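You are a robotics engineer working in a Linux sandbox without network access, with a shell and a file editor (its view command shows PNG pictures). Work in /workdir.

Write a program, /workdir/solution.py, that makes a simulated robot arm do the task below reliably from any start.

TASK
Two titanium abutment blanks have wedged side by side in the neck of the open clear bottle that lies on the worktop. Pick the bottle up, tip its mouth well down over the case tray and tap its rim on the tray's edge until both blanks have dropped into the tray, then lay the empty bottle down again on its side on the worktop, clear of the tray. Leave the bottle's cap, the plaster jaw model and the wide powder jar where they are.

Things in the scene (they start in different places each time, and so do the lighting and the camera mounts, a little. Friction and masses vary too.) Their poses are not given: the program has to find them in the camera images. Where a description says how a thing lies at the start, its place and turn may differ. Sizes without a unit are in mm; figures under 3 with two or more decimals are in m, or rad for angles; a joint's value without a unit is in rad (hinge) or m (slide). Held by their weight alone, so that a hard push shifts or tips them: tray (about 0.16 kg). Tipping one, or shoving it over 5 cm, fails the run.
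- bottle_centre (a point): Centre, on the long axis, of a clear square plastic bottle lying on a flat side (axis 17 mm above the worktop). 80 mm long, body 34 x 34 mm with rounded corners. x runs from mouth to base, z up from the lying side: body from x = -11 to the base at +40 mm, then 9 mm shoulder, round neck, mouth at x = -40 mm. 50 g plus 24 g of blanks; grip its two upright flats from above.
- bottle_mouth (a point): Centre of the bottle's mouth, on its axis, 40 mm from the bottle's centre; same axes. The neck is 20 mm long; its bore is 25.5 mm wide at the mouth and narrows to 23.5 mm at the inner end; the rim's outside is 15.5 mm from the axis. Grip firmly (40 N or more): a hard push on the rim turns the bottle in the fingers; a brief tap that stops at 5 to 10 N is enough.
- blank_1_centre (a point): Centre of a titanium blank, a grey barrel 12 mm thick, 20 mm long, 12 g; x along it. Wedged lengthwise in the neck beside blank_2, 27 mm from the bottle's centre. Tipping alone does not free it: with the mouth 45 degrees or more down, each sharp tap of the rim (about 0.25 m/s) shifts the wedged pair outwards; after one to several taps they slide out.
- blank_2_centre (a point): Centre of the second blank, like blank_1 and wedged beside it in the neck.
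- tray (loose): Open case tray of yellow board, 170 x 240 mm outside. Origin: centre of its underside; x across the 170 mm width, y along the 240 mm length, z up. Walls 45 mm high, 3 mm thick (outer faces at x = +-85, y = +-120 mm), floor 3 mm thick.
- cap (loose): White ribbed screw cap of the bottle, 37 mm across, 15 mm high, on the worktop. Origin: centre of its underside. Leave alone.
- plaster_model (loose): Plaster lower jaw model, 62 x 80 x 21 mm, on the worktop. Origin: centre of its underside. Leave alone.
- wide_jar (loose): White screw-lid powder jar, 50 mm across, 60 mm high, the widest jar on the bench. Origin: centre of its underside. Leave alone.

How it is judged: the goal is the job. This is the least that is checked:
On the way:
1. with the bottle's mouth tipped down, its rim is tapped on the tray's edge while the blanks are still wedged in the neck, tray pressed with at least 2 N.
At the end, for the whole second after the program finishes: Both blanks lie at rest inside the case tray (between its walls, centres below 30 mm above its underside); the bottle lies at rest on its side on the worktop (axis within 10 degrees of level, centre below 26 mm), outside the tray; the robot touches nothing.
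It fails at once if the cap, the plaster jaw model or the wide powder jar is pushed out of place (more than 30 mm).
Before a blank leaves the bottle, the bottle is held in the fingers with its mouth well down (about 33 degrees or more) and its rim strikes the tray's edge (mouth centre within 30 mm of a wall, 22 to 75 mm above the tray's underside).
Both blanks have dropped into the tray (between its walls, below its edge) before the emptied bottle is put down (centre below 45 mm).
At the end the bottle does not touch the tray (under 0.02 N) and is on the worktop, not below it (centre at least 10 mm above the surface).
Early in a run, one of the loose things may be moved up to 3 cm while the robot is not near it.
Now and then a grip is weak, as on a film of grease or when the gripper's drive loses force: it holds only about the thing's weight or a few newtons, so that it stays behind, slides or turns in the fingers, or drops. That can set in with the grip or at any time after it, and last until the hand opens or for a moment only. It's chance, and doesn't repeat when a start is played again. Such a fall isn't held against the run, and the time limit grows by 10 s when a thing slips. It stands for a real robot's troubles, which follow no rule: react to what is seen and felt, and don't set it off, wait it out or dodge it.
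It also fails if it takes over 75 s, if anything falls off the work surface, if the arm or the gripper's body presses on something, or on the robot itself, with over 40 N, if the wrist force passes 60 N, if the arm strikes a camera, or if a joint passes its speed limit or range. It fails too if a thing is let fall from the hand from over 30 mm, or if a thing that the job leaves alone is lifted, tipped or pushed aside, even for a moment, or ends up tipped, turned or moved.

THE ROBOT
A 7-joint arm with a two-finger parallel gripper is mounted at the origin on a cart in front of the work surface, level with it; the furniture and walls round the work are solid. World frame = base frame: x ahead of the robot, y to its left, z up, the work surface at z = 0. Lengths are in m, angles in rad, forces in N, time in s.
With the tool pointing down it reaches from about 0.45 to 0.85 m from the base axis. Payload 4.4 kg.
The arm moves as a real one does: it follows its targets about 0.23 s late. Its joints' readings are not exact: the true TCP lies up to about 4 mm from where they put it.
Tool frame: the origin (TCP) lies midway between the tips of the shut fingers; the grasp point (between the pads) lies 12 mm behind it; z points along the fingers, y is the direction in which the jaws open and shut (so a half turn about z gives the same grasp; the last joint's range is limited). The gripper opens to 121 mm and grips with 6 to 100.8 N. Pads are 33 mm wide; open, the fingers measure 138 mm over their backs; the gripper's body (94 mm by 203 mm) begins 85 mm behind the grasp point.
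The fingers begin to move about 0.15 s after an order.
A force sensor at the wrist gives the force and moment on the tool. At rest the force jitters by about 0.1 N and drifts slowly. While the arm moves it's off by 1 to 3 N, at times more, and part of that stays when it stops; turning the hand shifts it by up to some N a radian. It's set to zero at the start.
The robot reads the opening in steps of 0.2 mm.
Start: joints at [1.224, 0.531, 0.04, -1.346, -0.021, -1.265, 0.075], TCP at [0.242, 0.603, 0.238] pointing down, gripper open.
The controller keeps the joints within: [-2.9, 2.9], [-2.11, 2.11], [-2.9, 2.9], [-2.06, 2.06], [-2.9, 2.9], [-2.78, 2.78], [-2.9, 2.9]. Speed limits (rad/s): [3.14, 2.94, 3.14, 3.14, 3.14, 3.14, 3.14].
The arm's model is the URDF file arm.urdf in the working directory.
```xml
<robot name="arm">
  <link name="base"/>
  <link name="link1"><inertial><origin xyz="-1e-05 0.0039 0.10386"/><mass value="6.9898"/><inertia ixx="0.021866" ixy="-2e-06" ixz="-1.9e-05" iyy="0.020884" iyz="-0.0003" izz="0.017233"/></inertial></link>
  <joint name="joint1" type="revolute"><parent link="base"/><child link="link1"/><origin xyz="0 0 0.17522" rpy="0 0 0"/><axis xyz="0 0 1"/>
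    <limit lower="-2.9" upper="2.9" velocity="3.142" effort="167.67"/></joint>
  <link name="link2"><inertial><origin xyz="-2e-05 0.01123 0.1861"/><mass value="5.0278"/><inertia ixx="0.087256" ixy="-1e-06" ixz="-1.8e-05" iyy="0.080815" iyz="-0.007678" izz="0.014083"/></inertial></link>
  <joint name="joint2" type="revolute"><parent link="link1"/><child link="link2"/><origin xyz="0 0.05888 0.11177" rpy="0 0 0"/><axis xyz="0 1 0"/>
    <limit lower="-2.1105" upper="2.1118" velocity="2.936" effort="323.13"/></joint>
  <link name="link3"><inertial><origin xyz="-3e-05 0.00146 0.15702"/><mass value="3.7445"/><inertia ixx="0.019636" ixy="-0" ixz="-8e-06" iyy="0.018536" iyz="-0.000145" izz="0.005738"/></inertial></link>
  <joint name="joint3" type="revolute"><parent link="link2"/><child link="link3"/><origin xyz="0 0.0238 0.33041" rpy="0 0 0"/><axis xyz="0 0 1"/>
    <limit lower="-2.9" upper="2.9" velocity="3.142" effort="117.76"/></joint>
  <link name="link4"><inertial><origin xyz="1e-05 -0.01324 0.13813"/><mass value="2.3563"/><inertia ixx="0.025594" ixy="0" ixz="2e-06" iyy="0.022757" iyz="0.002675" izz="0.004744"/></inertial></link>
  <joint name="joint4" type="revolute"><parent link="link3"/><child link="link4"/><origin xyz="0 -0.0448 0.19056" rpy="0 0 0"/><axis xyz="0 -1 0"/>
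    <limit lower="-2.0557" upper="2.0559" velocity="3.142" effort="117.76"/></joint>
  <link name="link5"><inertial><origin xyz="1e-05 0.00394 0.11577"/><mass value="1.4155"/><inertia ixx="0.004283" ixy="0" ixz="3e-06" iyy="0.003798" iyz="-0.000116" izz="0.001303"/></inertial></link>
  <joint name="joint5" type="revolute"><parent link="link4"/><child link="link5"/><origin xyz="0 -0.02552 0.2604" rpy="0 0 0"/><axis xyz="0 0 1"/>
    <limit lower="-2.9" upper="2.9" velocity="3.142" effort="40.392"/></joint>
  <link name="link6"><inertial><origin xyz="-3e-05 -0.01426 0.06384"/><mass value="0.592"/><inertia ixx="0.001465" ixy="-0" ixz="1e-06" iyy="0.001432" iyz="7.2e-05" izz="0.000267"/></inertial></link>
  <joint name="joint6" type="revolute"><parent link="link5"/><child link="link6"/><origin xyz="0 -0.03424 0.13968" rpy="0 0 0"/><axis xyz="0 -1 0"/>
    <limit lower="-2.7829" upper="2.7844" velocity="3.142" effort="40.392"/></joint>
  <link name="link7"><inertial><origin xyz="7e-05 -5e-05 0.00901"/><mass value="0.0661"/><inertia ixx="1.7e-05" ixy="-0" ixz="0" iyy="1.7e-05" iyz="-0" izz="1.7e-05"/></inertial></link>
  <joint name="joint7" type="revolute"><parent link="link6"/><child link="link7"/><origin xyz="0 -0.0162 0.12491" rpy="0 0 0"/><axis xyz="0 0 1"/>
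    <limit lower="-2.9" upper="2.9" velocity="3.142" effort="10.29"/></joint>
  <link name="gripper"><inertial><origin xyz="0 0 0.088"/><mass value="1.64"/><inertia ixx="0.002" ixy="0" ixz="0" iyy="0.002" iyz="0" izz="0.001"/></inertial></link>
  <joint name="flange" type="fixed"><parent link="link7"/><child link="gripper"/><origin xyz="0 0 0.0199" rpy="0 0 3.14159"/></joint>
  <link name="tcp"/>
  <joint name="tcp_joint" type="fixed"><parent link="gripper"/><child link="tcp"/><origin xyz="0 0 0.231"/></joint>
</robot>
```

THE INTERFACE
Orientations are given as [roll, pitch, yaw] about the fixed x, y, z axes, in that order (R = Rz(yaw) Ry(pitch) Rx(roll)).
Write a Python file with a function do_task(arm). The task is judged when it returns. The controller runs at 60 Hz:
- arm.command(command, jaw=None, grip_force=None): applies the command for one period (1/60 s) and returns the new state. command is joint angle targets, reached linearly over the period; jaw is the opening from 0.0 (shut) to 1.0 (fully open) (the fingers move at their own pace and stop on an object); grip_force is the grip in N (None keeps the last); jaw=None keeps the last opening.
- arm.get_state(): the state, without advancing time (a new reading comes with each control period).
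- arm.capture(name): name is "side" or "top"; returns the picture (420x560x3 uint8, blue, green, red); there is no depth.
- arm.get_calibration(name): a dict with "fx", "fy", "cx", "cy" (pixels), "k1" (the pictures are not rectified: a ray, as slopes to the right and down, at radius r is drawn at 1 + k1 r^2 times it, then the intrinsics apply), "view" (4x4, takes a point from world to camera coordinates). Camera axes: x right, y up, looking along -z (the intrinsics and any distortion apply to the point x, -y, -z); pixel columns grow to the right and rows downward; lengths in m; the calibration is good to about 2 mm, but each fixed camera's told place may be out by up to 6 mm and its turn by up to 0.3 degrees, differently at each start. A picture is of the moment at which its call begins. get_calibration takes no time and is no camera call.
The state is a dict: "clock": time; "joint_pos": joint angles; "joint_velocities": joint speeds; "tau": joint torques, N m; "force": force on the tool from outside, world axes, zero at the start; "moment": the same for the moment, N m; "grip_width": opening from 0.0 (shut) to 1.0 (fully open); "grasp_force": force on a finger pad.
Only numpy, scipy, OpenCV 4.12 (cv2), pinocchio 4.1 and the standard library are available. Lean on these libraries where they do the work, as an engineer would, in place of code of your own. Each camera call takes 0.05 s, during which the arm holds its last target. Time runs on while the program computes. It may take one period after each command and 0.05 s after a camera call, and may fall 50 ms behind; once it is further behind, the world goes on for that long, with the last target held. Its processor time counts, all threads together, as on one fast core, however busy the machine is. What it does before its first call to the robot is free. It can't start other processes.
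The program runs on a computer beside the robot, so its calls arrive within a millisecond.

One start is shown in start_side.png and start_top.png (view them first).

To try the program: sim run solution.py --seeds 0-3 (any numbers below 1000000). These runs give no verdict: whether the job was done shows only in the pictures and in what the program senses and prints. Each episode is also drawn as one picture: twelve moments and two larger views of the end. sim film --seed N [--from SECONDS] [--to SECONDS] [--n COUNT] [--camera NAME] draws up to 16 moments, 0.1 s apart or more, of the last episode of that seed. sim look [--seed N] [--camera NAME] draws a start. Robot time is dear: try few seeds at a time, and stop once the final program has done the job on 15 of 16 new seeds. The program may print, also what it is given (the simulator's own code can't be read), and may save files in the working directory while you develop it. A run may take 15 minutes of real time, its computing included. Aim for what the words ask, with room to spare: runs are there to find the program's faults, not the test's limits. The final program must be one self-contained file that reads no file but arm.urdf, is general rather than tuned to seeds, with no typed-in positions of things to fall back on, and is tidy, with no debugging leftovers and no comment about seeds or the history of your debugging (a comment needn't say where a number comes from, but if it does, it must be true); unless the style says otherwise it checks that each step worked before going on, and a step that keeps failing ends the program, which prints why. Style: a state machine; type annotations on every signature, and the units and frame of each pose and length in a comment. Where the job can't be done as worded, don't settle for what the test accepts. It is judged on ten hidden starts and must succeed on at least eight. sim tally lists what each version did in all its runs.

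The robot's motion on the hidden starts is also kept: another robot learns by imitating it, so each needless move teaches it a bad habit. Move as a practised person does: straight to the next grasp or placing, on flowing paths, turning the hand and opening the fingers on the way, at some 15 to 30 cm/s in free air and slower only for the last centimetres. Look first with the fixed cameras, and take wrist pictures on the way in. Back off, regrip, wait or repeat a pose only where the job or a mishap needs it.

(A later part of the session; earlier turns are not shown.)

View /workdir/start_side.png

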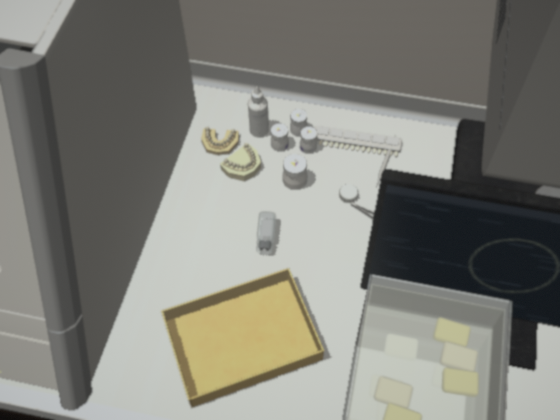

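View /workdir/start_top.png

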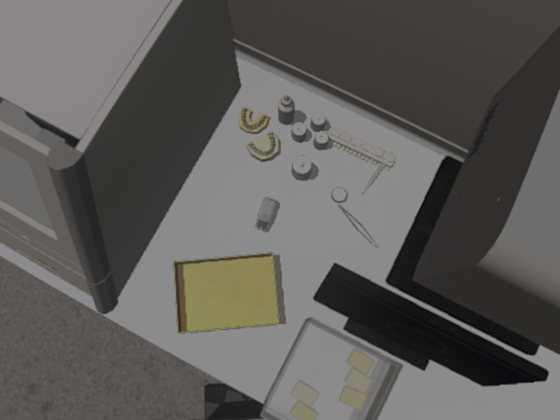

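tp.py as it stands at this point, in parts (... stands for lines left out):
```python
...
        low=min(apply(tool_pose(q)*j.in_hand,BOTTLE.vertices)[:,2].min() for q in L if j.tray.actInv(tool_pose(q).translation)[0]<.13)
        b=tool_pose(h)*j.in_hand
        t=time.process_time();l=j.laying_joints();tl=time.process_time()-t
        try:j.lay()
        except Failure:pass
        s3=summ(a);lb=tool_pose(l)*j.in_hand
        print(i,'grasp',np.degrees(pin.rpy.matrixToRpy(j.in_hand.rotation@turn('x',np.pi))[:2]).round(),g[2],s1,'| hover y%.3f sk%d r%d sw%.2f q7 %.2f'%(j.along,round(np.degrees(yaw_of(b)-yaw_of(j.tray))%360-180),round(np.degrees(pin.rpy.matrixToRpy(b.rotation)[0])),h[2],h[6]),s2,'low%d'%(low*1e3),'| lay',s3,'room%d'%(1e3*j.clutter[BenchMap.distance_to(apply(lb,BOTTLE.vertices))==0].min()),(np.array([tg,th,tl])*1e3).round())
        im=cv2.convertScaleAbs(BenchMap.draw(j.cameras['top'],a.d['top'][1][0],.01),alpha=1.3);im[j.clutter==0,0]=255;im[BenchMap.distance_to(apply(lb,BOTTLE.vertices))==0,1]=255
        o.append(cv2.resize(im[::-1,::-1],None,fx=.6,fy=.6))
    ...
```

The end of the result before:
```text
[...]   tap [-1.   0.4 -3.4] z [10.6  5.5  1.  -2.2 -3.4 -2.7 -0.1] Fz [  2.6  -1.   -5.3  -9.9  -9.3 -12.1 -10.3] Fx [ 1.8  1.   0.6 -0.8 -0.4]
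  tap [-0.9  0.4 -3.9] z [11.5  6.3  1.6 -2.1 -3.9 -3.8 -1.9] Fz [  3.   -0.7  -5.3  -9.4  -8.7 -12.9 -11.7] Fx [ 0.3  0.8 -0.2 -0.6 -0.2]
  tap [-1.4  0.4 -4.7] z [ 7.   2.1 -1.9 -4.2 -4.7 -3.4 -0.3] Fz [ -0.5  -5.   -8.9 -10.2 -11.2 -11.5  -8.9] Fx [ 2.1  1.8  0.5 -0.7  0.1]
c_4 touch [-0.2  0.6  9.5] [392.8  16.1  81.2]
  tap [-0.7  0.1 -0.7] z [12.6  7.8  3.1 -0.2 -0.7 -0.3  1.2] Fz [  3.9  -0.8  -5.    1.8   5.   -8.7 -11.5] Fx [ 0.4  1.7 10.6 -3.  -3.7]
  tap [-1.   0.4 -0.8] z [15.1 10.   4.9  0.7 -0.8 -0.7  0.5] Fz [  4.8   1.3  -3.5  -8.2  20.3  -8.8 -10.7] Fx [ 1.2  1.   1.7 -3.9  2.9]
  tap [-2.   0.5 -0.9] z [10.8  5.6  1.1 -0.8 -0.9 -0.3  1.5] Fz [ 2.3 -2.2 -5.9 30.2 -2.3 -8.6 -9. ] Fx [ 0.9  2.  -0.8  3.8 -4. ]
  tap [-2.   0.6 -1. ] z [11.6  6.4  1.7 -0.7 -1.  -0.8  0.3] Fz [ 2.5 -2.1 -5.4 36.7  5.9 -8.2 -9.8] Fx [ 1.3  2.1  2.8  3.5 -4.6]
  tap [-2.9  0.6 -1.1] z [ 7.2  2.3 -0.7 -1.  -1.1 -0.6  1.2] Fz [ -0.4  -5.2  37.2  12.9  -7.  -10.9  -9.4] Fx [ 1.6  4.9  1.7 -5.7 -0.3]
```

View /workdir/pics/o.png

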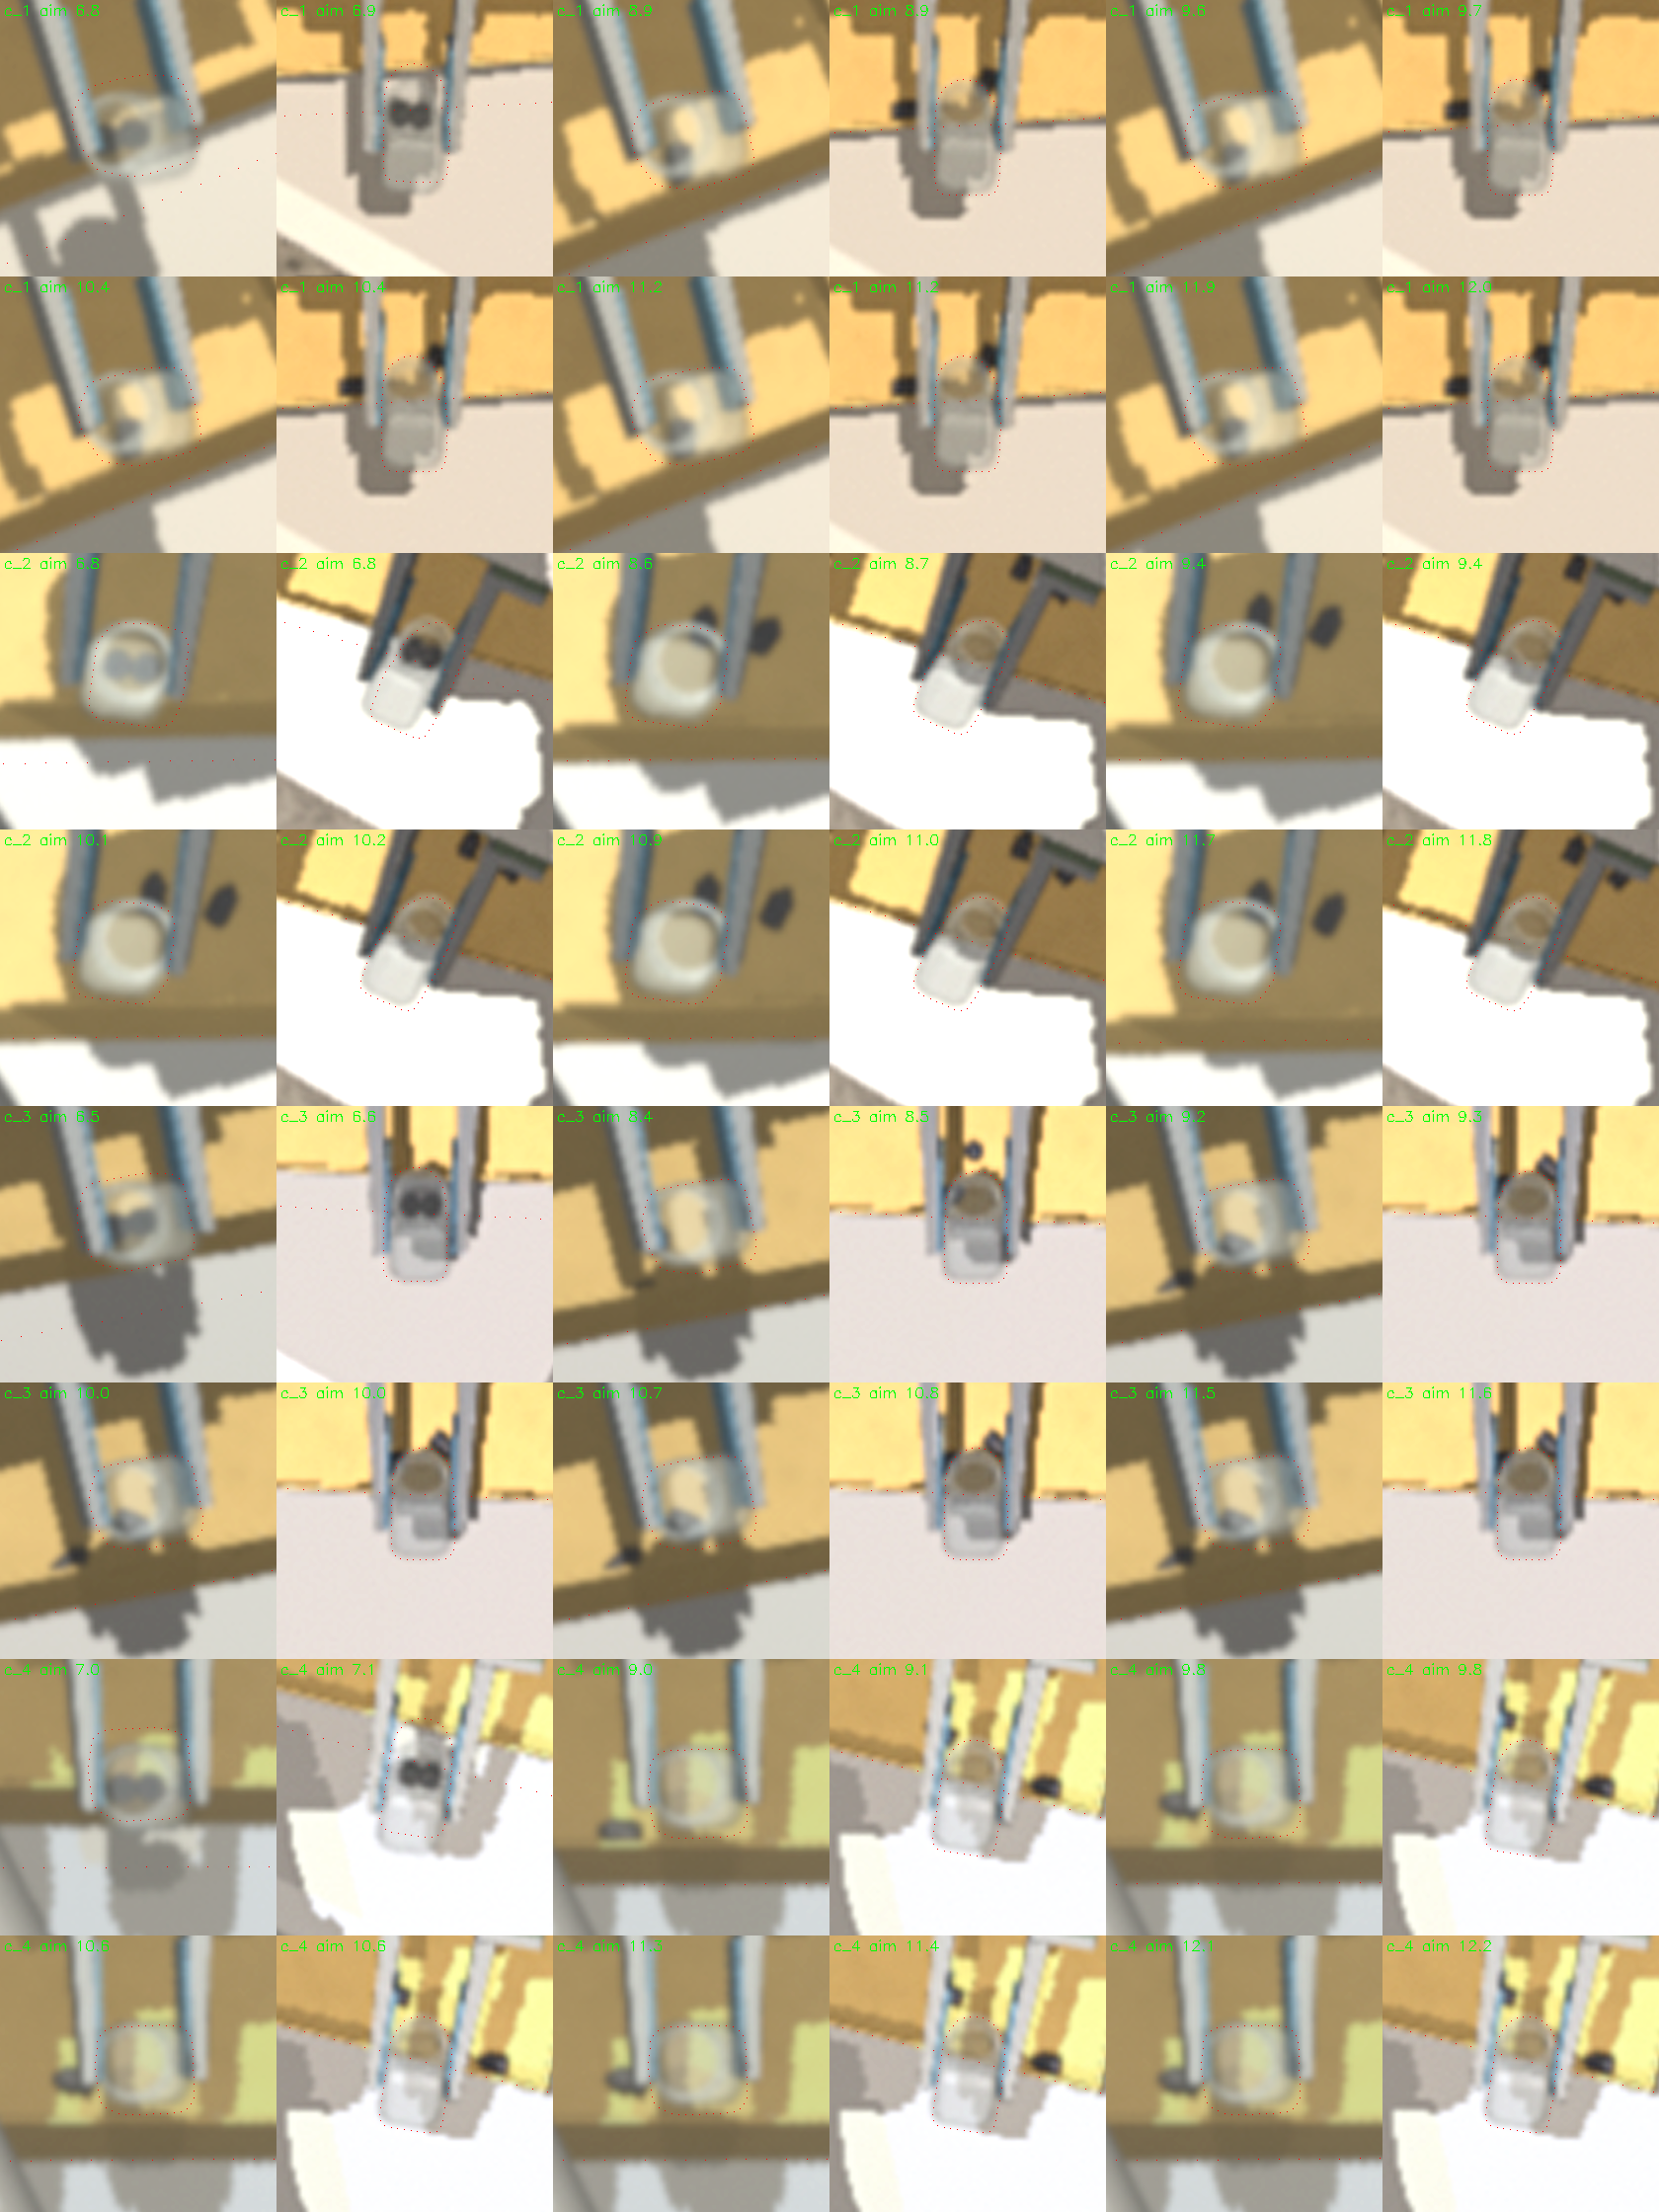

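```bash
cd /workdir; python - <<'E'
s=open('part_b.py').read()
i=s.index('# ------------------------------------------------------------------- the job')
head=s[:i]
head=head.replace('''# ----------------------------------------------------------------'''+''' kinematics''','''def blanks_score(pictures: Sequence[Picture], bottle: pin.SE3, carried: bool = False) -> float:
    """How well (up to 1) the pictures show the blanks in the neck of a bottle at this pose."""
    steps = 0.0015 * np.c_[bottle.rotation.T, np.zeros((3, 3))]
    return fit(pictures, [BLANKS], bottle, steps, (2, 1, 1), carried)[1]


def count_blanks(picture: Picture, tray: pin.SE3) -> int:
    """Number of blanks that a picture shows on the tray's floor."""
    cell = 0.0015                                   # m
    xs, ys = (np.arange(-half, half, cell) for half in TRAY_HALF - 1.5 * TRAY_BOARD)
    floor = np.stack(np.meshgrid(xs, ys, [TRAY_BOARD + 0.006], indexing="ij"), -1)[:, :, 0]
    pixels = picture.camera.project(apply(tray, floor))
    yellow, red = sample(picture.yellow, pixels), sample(picture.red, pixels)
    grey = (yellow < np.median(yellow) - 0.2) & (red < np.percentile(red, 80) - 0.3)
    areas = cv2.connectedComponentsWithStats(grey.astype(np.uint8))[2][1:, cv2.CC_STAT_AREA] * cell ** 2
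    print(np.round(areas * 1e6))
    return int(np.sum((areas > 40e-6) & (areas < 800e-6)) + np.sum((areas > 330e-6) & (areas < 800e-6)))


# ---------------------------------------------------------------- kinematics''')
head=head.replace('''            self.halt(self.state["joint_pos"])
            raise Failure("the hand ran into something")''','''            self.halt(self.state["joint_pos"])
            raise Failure("the hand ran into something")''')
j=head.index('    def halt(');k=head.index('    def add(')
head=head[:j]+'''    def halt(self, joints: Array) -> float:
        """Brake at once and head for joint angles (rad) close by.
        Returns the greatest upward force (N) read while braking."""
        braking = joints - 0.12 * self.state["joint_velocities"]
        peak = self.state["force"][2]
        for _ in range(4):
            self.send(braking)
            peak = max(peak, self.state["force"][2])
        self.rest_at(joints)
        return float(peak)

'''+head[k:]
j=head.index('    def feel_down(')
head=head[:j]+'''    def feel_down(self, below: float, force: float) -> float | None:
        """Play the queued descent. Once the TCP is under the height `below` (m), break off if the
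        upward force jumps by `force` (N), and return the reading (N) from before the jump."""
        history = deque([self.state["force"][2]] * 12, maxlen=12)
        while self.queue or self.settling > 9:
            self.step()
            before = float(np.median(history))
            if self.state["force"][2] - before > force and self.tool.translation[2] < below:
                return before
            history.append(self.state["force"][2])
        return None


'''
job='''# ------------------------------------------------------------------- the job

GRIP_FORCE = 80.0                   # N
LIGHT_GRIP = 10.0                   # N, lets the bottle settle on the worktop
OPENING = (0.048, 0.060)            # m, between the pads: least and most, as room allows
GRIP_AT = np.array([0.007, 0.0, 0.002])     # m, bottle frame: where the grasp point goes
TILTS = {64.0: 0, 58.0: 3, 52.0: 6}         # degrees of the mouth below level, and their costs
RIM_OVERHANG = 0.0065               # m, aimed from the wall's middle out to the rim's lowest point
HOVER = 0.030                       # m, from the tray's edge up to the rim between taps
TAP_SPEEDS = (0.26, 0.28, 0.31, 0.34)       # m/s, top speed of the first and later taps
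TAP_DEPTH = 0.0045                  # m, aimed past the edge so that the edge stops the rim


class State(Enum):
    LOOK = auto()       # find the tray and the bottle
    REACH = auto()      # bring the open fingers down round the bottle
    GRIP = auto()
    CARRY = auto()      # take it to the tray's near wall, tipping it on the way
    AIM = auto()        # look at the bottle in the hand, its neck and the tray
    TOUCH = auto()      # a first light tap, which finds the height of the edge
    TAP = auto()
    LAY = auto()        # put the bottle on the worktop and let go
    CHECK = auto()      # see how things lie
    WITHDRAW = auto()   # clear the cameras' view of a lost bottle
    DONE = auto()


class Mishap(Exception):
    """Something went wrong that the given state can put right."""

    def __init__(self, reason: str, remedy: State) -> None:
        super().__init__(reason)
        self.remedy = remedy


def up(height: float) -> Array:
    """A shift (m, world) straight up."""
    return np.array([0.0, 0.0, height])


def squared(in_hand: pin.SE3) -> pin.SE3:
    """The bottle (tool frame) once the closing pads have centred it and lined up its flats."""
    pitch = np.arctan2(-in_hand.rotation[2, 0], in_hand.rotation[0, 0])
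    return pin.SE3(turn("y", pitch) @ turn("x", np.pi), in_hand.translation * (1, 0, 1))


def lowest_on_rim(bottle: pin.SE3) -> Array:
    """Lowest point (m, world) of the rim of a tipped bottle."""
    axis = bottle.rotation[:, 0]
    down = axis * axis[2] - up(1.0)
    return bottle.act(MOUTH) + RIM_RADIUS * down / np.linalg.norm(down)


class Job:
    """The state machine. Each state is a method that returns the next state."""
    VISITS = {State.AIM: 24, State.TAP: 12, State.TOUCH: 8}     # other states get 5

    def __init__(self, arm: Any) -> None:
        self.arm = arm
        self.mover = Mover(arm, self.watch_grip)
        self.cameras = {name: Camera(arm.get_calibration(name)) for name in ("side", "top")}
        self.tray: pin.SE3 | None = None        # world
        self.bottle = pin.SE3.Identity()        # world, as it last lay
        self.in_hand = pin.SE3.Identity()       # bottle in the tool frame, as gripped
        self.seen: pin.SE3 | None = None        # the same, as the cameras see it over the tray
        self.clutter = np.zeros(0)              # m, see clutter_distance
        self.loaded = True                      # the blanks are still in the neck
        self.holding = False
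        self.slipped = False                    # the bottle may sit anyhow in the fingers
        self.weak_time = 0.0                    # s, for which the grip has been weak
        self.along = 0.0                        # m, tray frame: y of the spot to tap
        self.overhang = RIM_OVERHANG            # m
        self.edge: Array | None = None          # rad, joints with the rim touching the edge
        self.taps = 0

    def run(self) -> None:
        """Run to the end; raises Failure if a step cannot be done."""
        state, visits = State.LOOK, dict.fromkeys(State, 0)
        while state is not State.DONE:
            visits[state] += 1
            if visits[state] > self.VISITS.get(state, 5):
                raise Failure(f"step {state.name} keeps failing")
            try:
                state = getattr(self, state.name.lower())()
            except Mishap as mishap:
                print(f"{self.mover.state['clock']:.1f} s, {state.name}: {mishap}")
                self.mover.queue.clear()
                state = mishap.remedy

    # -- sensing

    @property
    def width(self) -> float:
        """Measured opening (m) of the fingers."""
        return self.mover.state["grip_width"] * JAW_STROKE

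    def pictures(self) -> list[Picture]:
        """A picture from each camera, the top one last; any queued motion goes on meanwhile."""
        pictures = []
        for name, camera in self.cameras.items():
            self.mover.step()
            pictures.append(Picture(camera, self.arm.capture(name), self.mover.tool))
        return pictures

    def slip(self, reason: str) -> Mishap:
        """The mishap of an unsure hold, put right by laying the bottle down to grip it afresh."""
        self.slipped = True
        return Mishap(reason, State.LAY)

    def watch_grip(self) -> None:
        """Raise a Mishap if the held bottle is gone, or the grip is too weak to tap with."""
        if not self.holding:
            return
        if self.width < 0.026:
            self.holding = False
            raise Mishap("the bottle has left the fingers", State.WITHDRAW)
        weak = self.mover.state["grasp_force"] < GRIP_FORCE / 3
        self.weak_time = self.weak_time + PERIOD if weak else 0.0
        if self.weak_time > 0.25 and self.loaded and not self.slipped:
            raise self.slip("the grip has gone weak")

    def sight_bottle(self, pictures: Sequence[Picture]) -> bool:
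        """Find the held bottle in the pictures; True if the blanks are still in its neck."""
        tool = pictures[-1].tool
        steps = 0.002 * np.c_[tool.rotation.T, np.zeros((3, 3))]
        first = self.seen is None
        expected = tool * (self.in_hand if first else self.seen)
        bottle, score = fit(pictures, [BOTTLE, BLANKS], expected, steps,
                            (7, 5, 6) if first else (2, 2, 2), True)
        blanks = blanks_score(pictures, bottle, True)
        shift = np.linalg.norm(bottle.translation - expected.translation)
        print("aim %.2f blanks %.2f" % (score, blanks), (1e3 * expected.actInv(bottle.translation)).round(1))
        if blanks < 0.4 and not first:
            return False
        if first:
            self.seen = tool.inverse() * bottle
        return True

    # -- postures

    def rim_target(self, along: float, height: float) -> Array:
        """Where the rim goes (m, world): at y = along (m, tray frame), `height` (m) over the edge."""
        across = -TRAY_HALF[0] + TRAY_BOARD / 2 - self.overhang
        return self.tray.act(np.array([across, along, TRAY_HEIGHT + height]))

    def opening(self) -> float:
        """Opening (m) that leaves the fingers as far from the neighbours as from the bottle."""
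        pads = apply(self.bottle, box((-0.010, 0.007, 0.024), (-BOTTLE_HALF_WIDTH, BOTTLE_HALF_WIDTH), (0.0,)))
        to_walls = np.abs((np.abs(apply(self.tray.inverse(), pads)[:, :2]) - TRAY_HALF).max(1))
        gap = min(sample(self.clutter, BenchMap.cells(pads)[None]).min() - 0.004, to_walls.min())
        return float(np.clip(2 * BOTTLE_HALF_WIDTH + gap - FINGER_THICKNESS, OPENING[0] + 0.004, OPENING[1]))

    def grasp_joints(self) -> Array:
        """Joint angles (rad) for the grasp, leaning the hand only to clear the furniture."""
        def options() -> Iterator[tuple[pin.SE3, float]]:
            for pitch, roll, swivel in by_preference(
                    {0: 0, 8: 1, -8: 1.5, 16: 2.5, -15: 5, 28: 9, -28: 9, 42: 14, -42: 14},
                    {0: 0, 4: 1.2, -4: 1.2, 8: 3, -8: 3},
                    {-0.5: 0, -0.2: 0.7, -0.8: 2, 0.15: 3}):
                rotation = (self.bottle.rotation @ turn("x", np.radians(roll))
                            @ turn("y", np.radians(pitch)) @ turn("x", np.pi))
                tips = box((-0.008, 0.008), (-0.035, 0.035), -GRASP_POINT[2:]) @ rotation.T
                point = self.bottle.act(GRIP_AT) + up(max(GRASP_POINT[2] - tips[:, 2].min(), 0.0))
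                yield pin.SE3(rotation, point - rotation @ GRASP_POINT), swivel

        return first_clear(options(), clearance, "grasp the bottle")

    def hover_joints(self) -> Array:
        """Joint angles (rad) that hold the tipped bottle over the near wall, in both cameras' view.
        The mouth points away from the robot: the other way round, the wrist cannot reach."""
        def options() -> Iterator[tuple[pin.SE3, float]]:
            for tilt, along, skew, roll, swivel in by_preference(
                    TILTS, {0.0: 0, -0.025: 0.3, 0.025: 0.5, -0.05: 1, 0.05: 1.2},
                    {0: 0, 10: 0.6, 20: 2}, {0: 0.1, -8: 0, -16: 0.2, -24: 0.6},
                    {-0.7: 0, -0.85: 0.8, -0.55: 0.8}):
                rotation = (turn("z", yaw_of(self.tray) + np.radians(skew) + np.pi)
                            @ turn("y", -np.radians(tilt)) @ turn("x", np.radians(roll)))
                bottle = pin.SE3(rotation, np.zeros(3))
                bottle.translation = self.rim_target(along, HOVER) - lowest_on_rim(bottle)
                yield bottle * self.in_hand.inverse(), swivel

        def margin(joints: Array) -> float:
            tool = tool_pose(joints)
            centre = (tool * self.in_hand).translation
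            hand = apply(self.tray.inverse() * tool, HAND_POINTS)
            over_floor = np.all(np.abs(hand[:, :2]) < TRAY_HALF - 0.025, axis=1)
            return min(clearance(joints) - 0.010,
                       (hand[:, 2] - HOVER - np.where(over_floor, 0.015, TRAY_HEIGHT)).min(),
                       *(sight_clearance(joints, camera, centre) for camera in self.cameras.values()))

        return first_clear(options(), margin, "tap the bottle")

    def laying_joints(self) -> Array:
        """Joint angles (rad) that lay the bottle on a free patch of worktop behind the tray."""
        swivel = -0.6
        from_tray = BenchMap.distance_to(apply(self.tray, TRAY.vertices))
        room = np.minimum(np.minimum(self.clutter, 1.25 * from_tray), 0.045)
        centres = BenchMap.POINTS[::5, ::5].reshape(-1, 3) + up(BOTTLE_HALF_WIDTH)
        centres = centres[apply(self.tray.inverse(), centres)[:, 0] > TRAY_HALF[0]]
        extent = np.vstack([box(np.linspace(-0.04, 0.04, 5), (-0.017, 0.0, 0.017), (0.0,)),
                            box((-0.01, 0.024), (-0.036, 0.036), (0.0,))])     # bottle and fingers
        travel = np.linalg.norm(centres - self.mover.tool.translation, axis=1)
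        off_middle = np.abs((centres @ BENCH)[:, 1] - CORRIDOR)
        spin = self.mover.end[SPIN]
        spins = sorted(np.linspace(-2.4, 2.4, 13), key=lambda other: abs(other - spin))[:3]
        yaws = 0.75 * swivel - np.array(spins)      # roughly, with the tool pointing down
        merit = np.array([
            sample(room, BenchMap.cells(centres[:, None] + extent @ turn("z", yaw).T)).min(1)
            - 0.04 * travel - 0.03 * off_middle - 0.002 * rank for rank, yaw in enumerate(yaws)])

        def options() -> Iterator[tuple[pin.SE3, float]]:
            for index in np.argsort(-merit, axis=None)[:200]:
                which, centre = np.unravel_index(index, merit.shape)
                yield planar_pose(*centres[centre], yaws[which]) * self.in_hand.inverse(), swivel

        return first_clear(options(), clearance, "lay the bottle down")

    # -- states

    def look(self) -> State:
        pictures = self.pictures()
        first = self.tray is None
        self.tray = find_tray(pictures) if first else track_tray(pictures, self.tray)
        self.bottle = find_bottle(pictures, self.tray, self.loaded)
        if first:
            self.clutter = clutter_distance(pictures, self.bottle, self.tray)
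            return State.REACH
        return self.appraise(pictures)

    def reach(self) -> State:
        mover = self.mover
        grasp = self.grasp_joints()
        above = raised(grasp, 0.065)
        start, goal = tool_pose(mover.end).translation, tool_pose(above).translation
        guides = [goal + up(0.07)]
        if (start @ BENCH)[1] > 0.42:               # in front of the machine: go round its corner
            guides = [BENCH @ (0.17, 0.40, 0.24), BENCH @ (0.33, CORRIDOR, 0.20), *guides]
        mover.jaw, mover.grip_force = self.opening() / JAW_STROKE, GRIP_FORCE
        mover.add_curve(above, guides, (0.1, 0.9))
        mover.add([raised(grasp, 0.04)], 0.18)
        mover.add([grasp], 0.085)
        mover.run(early=1.5)
        self.tray = track_tray(self.pictures(), self.tray)
        mover.jaw = self.opening() / JAW_STROKE
        if mover.feel_down(tool_pose(above).translation[2], 6.0) is not None:
            mover.halt(raised(mover.state["joint_pos"], 0.01))
            raise Mishap("a finger came down on something", State.WITHDRAW)
        return State.GRIP

    def grip(self) -> State:
        mover = self.mover
        mover.jaw = 0.0
        firm = mover.run_until(lambda: mover.state["grasp_force"] > 0.75 * GRIP_FORCE, 0.8)
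        if abs(self.width - 2 * BOTTLE_HALF_WIDTH) > 0.005:
            raise Mishap("the fingers did not close on the bottle's flats", State.WITHDRAW)
        if not firm:
            self.let_go()
            raise Mishap("the grip is weak", State.GRIP)
        self.in_hand = squared(mover.tool.inverse() * self.bottle)
        self.holding, self.slipped, self.seen, self.edge = True, False, None, None
        return State.CARRY if self.loaded else State.LAY

    def carry(self) -> State:
        mover = self.mover
        hover = self.hover_joints()
        self.along = self.tray.actInv(lowest_on_rim(tool_pose(hover) * self.in_hand))[1]
        start, goal = tool_pose(mover.end).translation, tool_pose(hover).translation
        middle = BENCH @ (((start + goal) @ BENCH)[0] / 2, CORRIDOR, 0.14)
        mover.add_curve(hover, [start + up(0.14), middle, goal + (0.03, 0.0, 0.03)], (0.15, 0.95))
        mover.run(early=0.2)
        return State.AIM

    def aim(self) -> State:
        pictures = self.pictures()
        self.tray = track_tray(pictures, self.tray)
        self.loaded = self.sight_bottle(pictures)
        if not self.loaded:
            return State.LAY
        if self.edge is None:
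            return State.TOUCH
        off = self.rim_target(self.along, 0.0) - lowest_on_rim(tool_pose(self.edge) * self.seen)
        print("off %.1f" % (1e3 * off @ self.tray.rotation[:, 0]))
        return State.TAP if abs(off @ self.tray.rotation[:, 0]) < 0.003 else State.TOUCH

    def touch(self) -> State:
        mover = self.mover
        tool = tool_pose(mover.end)
        goal = tool.translation + self.rim_target(self.along, 0.0) - lowest_on_rim(tool * self.seen)
        expected = moved_to(mover.end, goal)
        mover.add([raised(expected, 0.012), raised(expected, 0.003)], 0.11)
        mover.add([raised(expected, -0.014)], 0.03)
        unloaded = mover.feel_down(goal[2] + 0.006, 2.0)
        contact = mover.state["joint_pos"]
        pressed = mover.halt(raised(contact, HOVER))
        mover.run_until(lambda: mover.tool.translation[2] > tool_pose(contact).translation[2] + HOVER / 2, 0.5)
        print("touch %.1f" % (1e3 * (tool_pose(contact).translation[2] - goal[2])), unloaded and pressed - unloaded)
        if unloaded is None or pressed - unloaded < 4.5:
            self.edge = None
            self.overhang = min(self.overhang + 0.002, RIM_OVERHANG + 0.004)
            raise Mishap("the rim did not meet the edge squarely", State.AIM)
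        self.edge = contact
        return State.AIM

    def tap(self) -> State:
        mover = self.mover
        hover = raised(self.edge, HOVER)
        stroke = HOVER + TAP_DEPTH
        spread = stroke * np.exp(-0.5) / TAP_SPEEDS[min(self.taps, len(TAP_SPEEDS) - 1)]    # s
        times = np.arange(-4 * spread, 4 * spread, PERIOD)
        readings = []
        for dip in with_lead(stroke * np.exp(-0.5 * (times / spread) ** 2)):
            mover.send(hover + (self.edge - hover) * dip / HOVER)
            readings.append((mover.tool.translation[2], mover.state["force"][2]))
        self.taps += 1
        heights, forces = np.transpose(readings)
        if forces[heights < heights.min() + 0.002].max() < forces[0]:
            self.edge = None
            raise Mishap("the tap met no resistance", State.AIM)
        return State.AIM

    def lay(self) -> State:
        mover = self.mover
        down = self.laying_joints()
        lying = tool_pose(down) * self.in_hand
        # A bottle that may hang from the fingers is drawn down backwards, which lays it flat.
        run_in = up(0.06) - 0.05 * lying.rotation[:, 0] if self.slipped else up(0.04)
        above = moved_to(down, tool_pose(down).translation + run_in)
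        start, goal = tool_pose(mover.end).translation, tool_pose(above).translation
        guides = [(start + goal) / 2 + up(0.04), goal + up(0.06)]
        if start[2] < goal[2]:
            guides = [start + up(goal[2] - start[2])]
        mover.add_curve(above, guides, (0.05, 0.9))
        mover.add([raised(down, 0.004)], 0.06 if self.slipped else 0.15)
        mover.add([raised(down, -0.006)], 0.02)
        ease_at = goal[2] + 0.005 if self.slipped else goal[2] - 0.015
        mover.run_until(lambda: np.linalg.norm(mover.tool.translation[:2] - goal[:2]) < 0.02
                        and mover.tool.translation[2] < ease_at, len(mover.queue) * PERIOD)
        mover.grip_force = LIGHT_GRIP
        level = tool_pose(down).translation[2]
        if mover.feel_down(level + 0.015, 6.0 if self.slipped else 2.5) is None and not self.slipped:
            print("felt no worktop under the bottle")
        print("lay %.1f" % (1e3 * (mover.tool.translation[2] - level)))
        self.holding = False
        self.bottle = lying
        mover.jaw = self.opening() / JAW_STROKE
        mover.halt(mover.state["joint_pos"])
        self.let_go()
        here = tool_pose(mover.end).translation
        away = kept_clear(moved_to(mover.end, here + BENCH @ (0.04, 0.0, 0.125)), 0.025)
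        mover.add_curve(away, [here + up(0.11)], (0.3, 1.0))
        mover.run(early=0.2)
        return State.CHECK

    def let_go(self) -> None:
        """Open the fingers and wait until they are clear of the bottle."""
        self.mover.jaw = self.opening() / JAW_STROKE
        if not self.mover.run_until(lambda: self.width > 2 * BOTTLE_HALF_WIDTH + 0.005, 1.5):
            raise Failure("the fingers do not open")

    def check(self) -> State:
        pictures = self.pictures()
        self.tray = track_tray(pictures, self.tray)
        bottle, score = fit(pictures, [BOTTLE, BOTTLE_TINT] + [BLANKS] * self.loaded, self.bottle,
                            planar_steps(0.0025, 0.05), (7, 7, 4))
        print("check %.2f" % score, (1e3 * self.bottle.actInv(bottle.translation)).round(1), "blanks %.2f" % blanks_score(pictures, bottle))
        if score < 0.1:
            raise Mishap("the bottle is not seen where it was laid", State.WITHDRAW)
        self.bottle = bottle
        return self.appraise(pictures)

    def appraise(self, pictures: Sequence[Picture]) -> State:
        """With the bottle lying at its known pose: take it up again, or is the job done?"""
        in_tray = max(count_blanks(picture, self.tray) for picture in pictures)
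        self.loaded = in_tray < 2 and blanks_score(pictures, self.bottle) > 0.4
        outline_points = apply(self.tray.inverse() * self.bottle, BOTTLE.vertices)
        by_tray = (np.abs(outline_points[:, :2]) - TRAY_HALF).max(1).min() < 0.003
        if self.loaded or by_tray:
            return State.REACH
        if in_tray < 2:
            raise Failure(f"the bottle is empty and laid down, but {in_tray} blanks show in the tray")
        print(f"done after {self.taps} sharp tap(s)")
        return State.DONE

    def withdraw(self) -> State:
        mover = self.mover
        mover.jaw = OPENING[1] / JAW_STROKE
        lookout = solve(pin.SE3(turn("z", 1.0) @ turn("x", np.pi), BENCH @ (0.04, 0.50, 0.24)),
                        READY * (5, 1, 0, 1, 0, 1, 0))
        start = tool_pose(mover.end).translation
        mover.add_curve(lookout, [start * (1, 1, 0) + up(0.25), BENCH @ (0.33, CORRIDOR, 0.24),
                                  BENCH @ (0.17, 0.40, 0.24)], (0.15, 0.9))
        mover.run(early=0.2)
        return State.LOOK


def do_task(arm: Any) -> None:
    """Do the job, or print why it could not be done."""
    try:
        Job(arm).run()
    except Failure as failure:
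        print(f"stopped: {failure}")
'''
open('part_b.py','w').write(head+job)
s=open('tp.py').read().replace("except Failure:pass","except Failure:pass\n        m.run();j.withdraw();s4=summ(a)").replace("        s3=summ(a);lb","        lb").replace("try:j.lay()","try:j.let_go=lambda:0;j.lay();s3=summ(a)").replace("s3,'room","s3,'| wd',s4,'room").replace("'| hover y","'| t%d y").replace("%(j.along,","%(round(np.degrees(np.arcsin(b.rotation[2,0]))),j.along,")
open('tp.py','w').write(s)
E
cat part_a.py part_b.py > solution.py; python tp.py 'range(70)' | grep -vE "^(lay|felt)" > tp.log; head -4 tp.log; grep -E "FAIL| (-[0-9]+|[0-9]|1[0-9])@|^32|t5[0-9]|sk20|q0|q-0.0[0-4]" tp.log; grep -o "low[0-9]*" tp.log | sort | uniq -c
```

```text
0 grasp [-0. -0.] -0.5 4.2s mach/11 20@0.9 q-0.23 | t64 y-0.050 sk10 r-8 sw-0.70 q7 2.81 2.5s mach/11 20@0.0 q-0.09 low75 | lay 3.0s mach/5 32@0.1 q-0.09 | wd 2.8s mach/26 20@0.6 q-0.21 room110 [ 1. 11.  5.]
1 grasp [-0. -8.] -0.5 4.0s mach/26 22@0.9 q-0.21 | t58 y-0.000 sk0 r-16 sw-0.70 q7 2.63 2.3s mach/26 23@0.0 q-0.27 low75 | lay 3.1s mach/11 29@0.2 q-0.25 | wd 2.8s mach/26 17@0.6 q-0.22 room142 [ 3. 52.  5.]
2 grasp [-0.  8.] -0.5 4.2s mach/11 20@0.5 q-0.25 | t64 y-0.000 sk0 r-8 sw-0.85 q7 2.81 2.1s mach/11 24@0.0 q-0.09 low75 | lay 3.0s mach/6 43@0.1 q-0.09 | wd 2.8s mach/26 23@0.6 q-0.20 room91 [1. 3. 5.]
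3 grasp [-0.  0.] -0.5 4.1s mach/11 38@0.6 q-0.21 | t64 y-0.025 sk0 r0 sw-0.70 q7 2.68 2.0s mach/11 29@0.7 q-0.22 low74 | lay 3.0s mach/5 29@0.1 q-0.21 | wd 2.9s mach/26 19@0.6 q-0.21 room101 [1. 3. 4.]
1 grasp [-0. -8.] -0.5 4.0s mach/26 22@0.9 q-0.21 | t58 y-0.000 sk0 r-16 sw-0.70 q7 2.63 2.3s mach/26 23@0.0 q-0.27 low75 | lay 3.1s mach/11 29@0.2 q-0.25 | wd 2.8s mach/26 17@0.6 q-0.22 room142 [ 3. 52.  5.]
3 grasp [-0.  0.] -0.5 4.1s mach/11 38@0.6 q-0.21 | t64 y-0.025 sk0 r0 sw-0.70 q7 2.68 2.0s mach/11 29@0.7 q-0.22 low74 | lay 3.0s mach/5 29@0.1 q-0.21 | wd 2.9s mach/26 19@0.6 q-0.21 room101 [1. 3. 4.]
4 grasp [-0. -0.] -0.5 4.3s mach/38 43@0.3 q-0.20 | t64 y-0.050 sk20 r-16 sw-0.55 q7 2.82 2.2s mach/11 35@0.8 q-0.08 low75 | lay 3.0s mach/6 30@0.1 q-0.08 | wd 2.9s mach/26 19@0.6 q-0.21 room106 [ 1. 41.  5.]
6 grasp [-0. -0.] -0.5 4.2s mach/38 26@0.4 q-0.20 | t64 y-0.050 sk10 r-8 sw-0.55 q7 2.81 2.7s mach/6 29@1.0 q-0.09 low75 | lay 3.0s mach/6 29@0.1 q-0.09 | wd 2.9s mach/26 19@0.6 q-0.21 room111 [ 1. 31.  4.]
7 grasp [-0. -0.] -0.5 4.2s mach/38 27@0.4 q-0.21 | t58 y-0.050 sk10 r-8 sw-0.70 q7 2.76 2.5s mach/11 29@0.8 q-0.14 low75 | lay 3.1s mach/11 26@0.1 q-0.14 | wd 3.0s mach/26 15@0.6 q-0.21 room68 [ 1. 52.  4.]
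10 grasp [-0. -0.] -0.5 4.3s mach/38 40@0.3 q-0.21 | t58 y0.000 sk0 r-8 sw-0.70 q7 2.73 2.2s mach/11 30@0.6 q-0.17 low75 | lay 3.1s mach/11 31@0.2 q-0.16 | wd 2.9s mach/26 18@0.6 q-0.21 room73 [ 1. 47.  4.]
11 grasp [-0. -0.] -0.5 4.5s mach/38 45@0.3 q-0.18 | t58 y0.000 sk0 r-8 sw-0.55 q7 2.72 2.2s mach/6 31@0.9 q-0.18 low63 | lay 3.1s mach/6 26@0.1 q-0.18 | wd 3.1s mach/26 18@0.7 q-0.21 room46 [ 1. 61.  4.]
13 grasp [-0. -0.] -0.5 4.0s mach/26 30@0.5 q-0.21 | t58 y-0.000 sk0 r-8 sw-0.85 q7 2.79 1.9s mach/11 29@0.7 q-0.11 low75 | lay 3.1s mach/6 29@0.2 q-0.11 | wd 3.0s mach/26 21@0.6 q-0.21 room62 [ 1. 43.  4.]
16 grasp [-0. -0.] -0.5 4.3s mach/38 28@0.3 q-0.20 | t52 y-0.000 sk10 r-16 sw-0.70 q7 2.77 2.6s mach/11 29@0.8 q-0.13 low75 | lay 3.1s mach/11 29@0.1 q-0.13 | wd 3.0s mach/26 17@0.7 q-0.21 room84 [ 1. 88.  4.]
17 grasp [-0.  0.] -0.5 4.1s mach/38 34@0.4 q-0.19 | t64 y-0.050 sk10 r-8 sw-0.55 q7 2.79 2.5s mach/11 32@0.8 q-0.11 low75 | lay 3.0s mach/11 29@0.2 q-0.11 | wd 2.9s mach/26 19@0.6 q-0.21 room75 [ 1. 29.  5.]
18 grasp [-0.  0.] -0.5 4.1s mach/11 26@0.6 q-0.21 | t58 y-0.050 sk10 r-8 sw-0.70 q7 2.81 2.4s mach/11 28@0.0 q-0.09 low75 | lay 3.0s mach/11 29@0.2 q-0.09 | wd 2.8s mach/26 20@0.6 q-0.21 room103 [ 1. 45.  4.]
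20 grasp [-0. -0.] -0.5 4.3s mach/38 26@0.4 q-0.19 | t58 y-0.025 sk0 r0 sw-0.70 q7 2.72 2.8s mach/11 35@0.7 q-0.18 low74 | lay 3.0s mach/11 29@0.2 q-0.17 | wd 2.9s mach/26 15@0.6 q-0.22 room60 [ 1. 51.  4.]
24 grasp [-0. -0.] -0.5 4.0s mach/11 33@0.6 q-0.20 | t64 y0.025 sk0 r-16 sw-0.70 q7 2.68 2.2s mach/11 29@0.8 q-0.22 low75 | lay 3.1s mach/6 28@0.2 q-0.22 | wd 2.9s mach/26 19@0.6 q-0.21 room60 [1. 5. 4.]
25 grasp [-0. -0.] -0.5 4.2s mach/38 31@0.4 q-0.20 | t64 y-0.000 sk0 r-8 sw-0.70 q7 2.81 2.6s mach/11 32@0.7 q-0.09 low75 | lay 3.0s mach/11 29@0.2 q-0.08 | wd 2.8s mach/26 19@0.6 q-0.21 room111 [1. 1. 4.]
26 grasp [-0.  0.] -0.5 4.1s mach/38 44@0.4 q-0.19 | t64 y-0.000 sk0 r-16 sw-0.70 q7 2.75 2.1s mach/11 29@0.8 q-0.15 low75 | lay 3.1s mach/11 29@0.2 q-0.15 | wd 2.9s mach/26 19@0.6 q-0.21 room93 [1. 2. 4.]
27 grasp [-0. -0.] -0.5 3.9s mach/11 30@0.9 q-0.21 | t64 y-0.000 sk10 r-16 sw-0.70 q7 2.75 2.0s mach/11 29@0.7 q-0.15 low75 | lay 3.1s mach/11 29@0.2 q-0.14 | wd 2.8s mach/26 19@0.6 q-0.21 room92 [1. 5. 5.]
30 grasp [-0.  0.] -0.5 4.1s mach/11 41@0.6 q-0.20 | t64 y-0.025 sk0 r-8 sw-0.70 q7 2.74 2.0s mach/11 29@0.8 q-0.16 low75 | lay 3.1s mach/11 29@0.2 q-0.15 | wd 2.9s mach/26 19@0.6 q-0.21 room74 [1. 2. 4.]
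31 grasp [-0.  0.] -0.5 4.2s mach/38 30@0.4 q-0.21 | t58 y-0.050 sk10 r-8 sw-0.85 q7 2.73 2.5s mach/11 29@0.7 q-0.17 low75 | lay 3.1s mach/6 26@0.1 q-0.16 | wd 2.9s mach/26 17@0.6 q-0.21 room93 [ 1. 62.  4.]
32 grasp [-0. -8.] -0.5 4.0s mach/11 24@0.6 q-0.24 | t52 y-0.025 sk0 r0 sw-0.70 q7 2.79 2.6s mach/26 30@0.0 q-0.11 low74 | lay 3.1s mach/6 25@0.2 q-0.11 | wd 2.9s mach/26 17@0.6 q-0.22 room73 [  8. 105.   4.]
33 grasp [-0.  0.] -0.5 4.3s mach/38 38@0.3 q-0.19 | t58 y-0.000 sk0 r-16 sw-0.85 q7 2.78 2.5s mach/6 30@0.9 q-0.12 low75 | lay 3.1s mach/6 29@0.1 q-0.11 | wd 2.9s mach/26 19@0.6 q-0.21 room113 [ 1. 46.  5.]
34 grasp [-0. -0.] -0.5 4.1s mach/38 27@0.4 q-0.21 | t58 y0.000 sk0 r-16 sw-0.70 q7 2.74 2.6s mach/11 30@0.5 q-0.16 low75 | lay 3.1s mach/6 29@0.2 q-0.16 | wd 2.9s mach/26 18@0.6 q-0.21 room81 [ 1. 49.  4.]
35 grasp [-0.  0.] -0.5 4.2s mach/11 29@0.6 q-0.21 | t64 y0.000 sk10 r-8 sw-0.55 q7 2.80 2.4s mach/11 29@0.8 q-0.10 low75 | lay 3.1s mach/11 29@0.2 q-0.10 | wd 2.9s mach/26 19@0.6 q-0.21 room90 [ 1. 14.  4.]
36 grasp [-0.  0.] -0.5 4.2s mach/11 30@0.6 q-0.21 | t64 y0.025 sk0 r-24 sw-0.70 q7 2.70 2.1s mach/11 29@0.7 q-0.20 low75 | lay 3.2s mach/11 30@0.1 q-0.20 | wd 2.9s mach/26 19@0.6 q-0.21 room107 [ 1. 10.  4.]
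37 grasp [-0. -0.] -0.5 4.3s mon/24 48@0.7 q-0.18 | t64 y-0.000 sk0 r-16 sw-0.70 q7 2.73 2.1s mach/5 32@0.9 q-0.17 low75 | lay 3.1s mach/11 30@0.2 q-0.16 | wd 2.9s mach/26 19@0.6 q-0.21 room114 [1. 2. 5.]
38 grasp [-0. -0.] -0.5 4.4s mach/38 42@0.3 q-0.18 | t58 y0.000 sk0 r-16 sw-0.70 q7 2.77 2.4s mach/11 35@0.8 q-0.13 low75 | lay 3.1s mach/11 29@0.2 q-0.12 | wd 2.9s mach/26 18@0.6 q-0.21 room98 [ 1. 43.  4.]
39 grasp [-0. -0.] -0.5 4.0s mach/11 31@0.6 q-0.21 | t58 y-0.000 sk0 r-8 sw-0.85 q7 2.76 2.0s mach/11 29@0.7 q-0.14 low75 | lay 3.1s mach/6 30@0.1 q-0.14 | wd 2.9s mach/26 19@0.6 q-0.21 room101 [ 1. 45.  4.]
41 grasp [-0. -0.] -0.5 4.3s mach/38 32@0.3 q-0.20 | t52 y0.000 sk0 r-16 sw-0.70 q7 2.69 2.5s mach/6 36@0.9 q-0.21 low75 | lay 3.1s mach/6 28@0.2 q-0.21 | wd 3.1s mach/26 26@0.7 q-0.21 room70 [  1. 107.   4.]
42 grasp [-0. -0.] -0.5 4.3s mach/38 39@0.3 q-0.20 | t58 y-0.025 sk10 r-16 sw-0.70 q7 2.73 2.3s mach/5 35@0.9 q-0.17 low75 | lay 3.1s mach/6 28@0.2 q-0.17 | wd 3.0s mach/26 29@0.6 q-0.20 room51 [ 1. 51.  4.]
43 grasp [-0.  0.] -0.5 4.2s mach/38 45@0.3 q-0.18 | t64 y-0.025 sk0 r-8 sw-0.55 q7 2.75 2.2s mach/11 30@0.8 q-0.15 low74 | lay 3.0s mach/11 29@0.2 q-0.15 | wd 2.9s mach/26 19@0.6 q-0.21 room79 [1. 9. 4.]
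45 grasp [-0. -0.] -0.5 4.1s mach/11 24@0.6 q-0.22 | t64 y-0.025 sk0 r-16 sw-0.70 q7 2.68 2.5s mach/11 28@0.0 q-0.22 low75 | lay 3.1s mach/11 28@0.2 q-0.21 | wd 2.9s mach/26 19@0.6 q-0.21 room57 [1. 3. 4.]
46 grasp [-0. -0.] -0.5 4.3s mach/38 26@0.4 q-0.21 | t52 y0.000 sk0 r0 sw-0.70 q7 2.71 2.6s mach/11 29@0.7 q-0.19 low74 | lay 3.0s mach/11 29@0.2 q-0.19 | wd 3.0s mach/26 14@0.6 q-0.22 room64 [  1. 106.   4.]
47 grasp [-0. -0.] -0.5 4.2s mach/38 30@0.4 q-0.19 | t64 y-0.000 sk20 r-16 sw-0.55 q7 2.81 2.6s mach/6 33@0.9 q-0.09 low75 | lay 3.0s mach/6 29@0.1 q-0.09 | wd 2.9s mach/26 19@0.6 q-0.21 room84 [ 1. 36.  5.]
50 grasp [-0. -0.] -0.5 4.1s mach/38 31@0.4 q-0.21 | t64 y-0.025 sk0 r-16 sw-0.70 q7 2.62 2.4s mach/11 29@0.7 q-0.28 low75 | lay 3.1s mach/11 29@0.3 q-0.27 | wd 2.9s mach/26 19@0.6 q-0.21 room98 [1. 3. 4.]
52 grasp [-0. -0.] -0.5 4.0s mach/11 33@0.6 q-0.21 | t58 y-0.050 sk10 r-8 sw-0.70 q7 2.81 1.9s mach/11 28@0.5 q-0.09 low75 | lay 3.0s mach/6 31@0.1 q-0.09 | wd 2.9s mach/26 19@0.6 q-0.21 room84 [ 1. 45.  4.]
53 grasp [-0. -0.] -0.5 4.2s mach/11 24@0.9 q-0.22 | t58 y-0.025 sk0 r-16 sw-0.70 q7 2.65 2.4s mach/11 24@0.0 q-0.25 low75 | lay 3.1s mach/11 29@0.2 q-0.24 | wd 3.0s mach/26 15@0.6 q-0.21 room68 [ 1. 54.  4.]
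54 grasp [-0.  0.] -0.5 4.3s mach/38 51@0.3 q-0.19 | t58 y0.000 sk10 r-16 sw-0.55 q7 2.76 2.0s mach/6 32@0.9 q-0.14 low75 | lay 3.1s mach/6 27@0.1 q-0.14 | wd 3.1s mach/26 18@0.6 q-0.21 room48 [ 1. 74.  4.]
55 grasp [-0.  0.] -0.5 4.0s mach/11 24@0.9 q-0.21 | t58 y-0.000 sk10 r-16 sw-0.70 q7 2.77 2.7s mach/11 24@0.0 q-0.13 low75 | lay 3.0s mach/6 30@0.1 q-0.12 | wd 2.9s mach/26 16@0.6 q-0.21 room52 [ 1. 47.  4.]
56 grasp [-0. -0.] -0.5 4.2s mach/38 40@0.3 q-0.20 | t58 y0.000 sk0 r-16 sw-0.70 q7 2.72 2.2s mach/11 35@0.6 q-0.18 low75 | lay 3.1s mach/6 29@0.1 q-0.18 | wd 2.9s mach/26 18@0.6 q-0.21 room64 [ 1. 48.  4.]
57 grasp [-0.  0.] -0.5 4.0s mach/11 39@0.6 q-0.20 | t58 y0.000 sk0 r-8 sw-0.70 q7 2.75 2.0s mach/6 31@0.9 q-0.15 low75 | lay 3.1s mach/6 29@0.1 q-0.14 | wd 2.9s mach/26 18@0.6 q-0.21 room75 [ 1. 44.  4.]
59 grasp [-0.  0.] -0.5 4.3s mach/38 30@0.4 q-0.17 | t58 y-0.025 sk0 r-8 sw-0.70 q7 2.80 2.9s mon/24 37@0.4 q-0.10 low69 | lay 3.0s mach/6 32@0.1 q-0.10 | wd 2.9s mach/26 19@0.6 q-0.21 room82 [ 1. 43.  4.]
60 grasp [-0. -0.] -0.5 4.2s mach/38 27@0.4 q-0.19 | t64 y-0.050 sk0 r-16 sw-0.55 q7 2.73 2.8s mach/11 35@0.8 q-0.17 low75 | lay 3.0s mach/11 29@0.3 q-0.16 | wd 2.8s mach/26 19@0.6 q-0.22 room64 [ 1. 29.  5.]
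61 grasp [-0. -0.] -0.5 4.3s mach/38 42@0.3 q-0.21 | t58 y-0.000 sk10 r-16 sw-0.70 q7 2.81 2.2s mach/11 37@0.7 q-0.09 low75 | lay 3.1s mach/6 29@0.2 q-0.09 | wd 3.0s mach/26 23@0.6 q-0.21 room53 [ 1. 41.  4.]
62 grasp [-0. -8.] -0.5 3.9s mach/38 24@0.4 q-0.21 | t58 y-0.025 sk0 r0 sw-0.70 q7 2.78 2.8s mach/5 30@1.0 q-0.12 low74 | lay 3.1s mach/11 29@0.1 q-0.11 | wd 2.8s mach/26 17@0.6 q-0.22 room108 [ 2. 49.  5.]
63 grasp [-0. -0.] -0.5 4.3s mach/38 42@0.3 q-0.19 | t58 y0.000 sk0 r-16 sw-0.70 q7 2.80 2.3s mach/5 44@0.9 q-0.10 low75 | lay 3.1s mach/6 30@0.1 q-0.09 | wd 2.9s mach/26 17@0.6 q-0.21 room84 [ 1. 42.  4.]
64 grasp [-0. -0.] -0.5 4.3s mach/38 30@0.3 q-0.20 | t52 y-0.025 sk0 r0 sw-0.70 q7 2.82 2.6s mach/11 41@0.7 q-0.08 low74 | lay 3.0s mach/6 29@0.1 q-0.08 | wd 3.0s mach/26 14@0.6 q-0.22 room62 [ 1. 94.  4.]
65 grasp [-0.  0.] -0.5 4.1s mach/11 40@0.6 q-0.20 | t58 y-0.000 sk0 r-8 sw-0.85 q7 2.77 2.1s mach/11 30@0.6 q-0.13 low75 | lay 3.1s mach/6 30@0.1 q-0.12 | wd 2.9s mach/26 18@0.6 q-0.21 room74 [ 1. 44.  4.]
68 grasp [-0.  0.] -0.5 4.2s mach/11 28@0.6 q-0.21 | t52 y0.000 sk0 r-16 sw-0.70 q7 2.75 2.4s mach/11 31@0.5 q-0.15 low75 | lay 3.1s mach/6 29@0.2 q-0.14 | wd 3.0s mach/26 16@0.7 q-0.22 room60 [  1. 100.   4.]
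69 grasp [-0.  0.] -0.5 4.2s mach/11 25@0.9 q-0.22 | t58 y0.000 sk0 r-16 sw-0.70 q7 2.70 2.3s mach/11 25@0.0 q-0.20 low75 | lay 3.1s mach/6 32@0.1 q-0.19 | wd 2.9s mach/26 17@0.6 q-0.21 room71 [ 1. 50.  4.]
      1 low63
      1 low69
      7 low74
     61 low75
```

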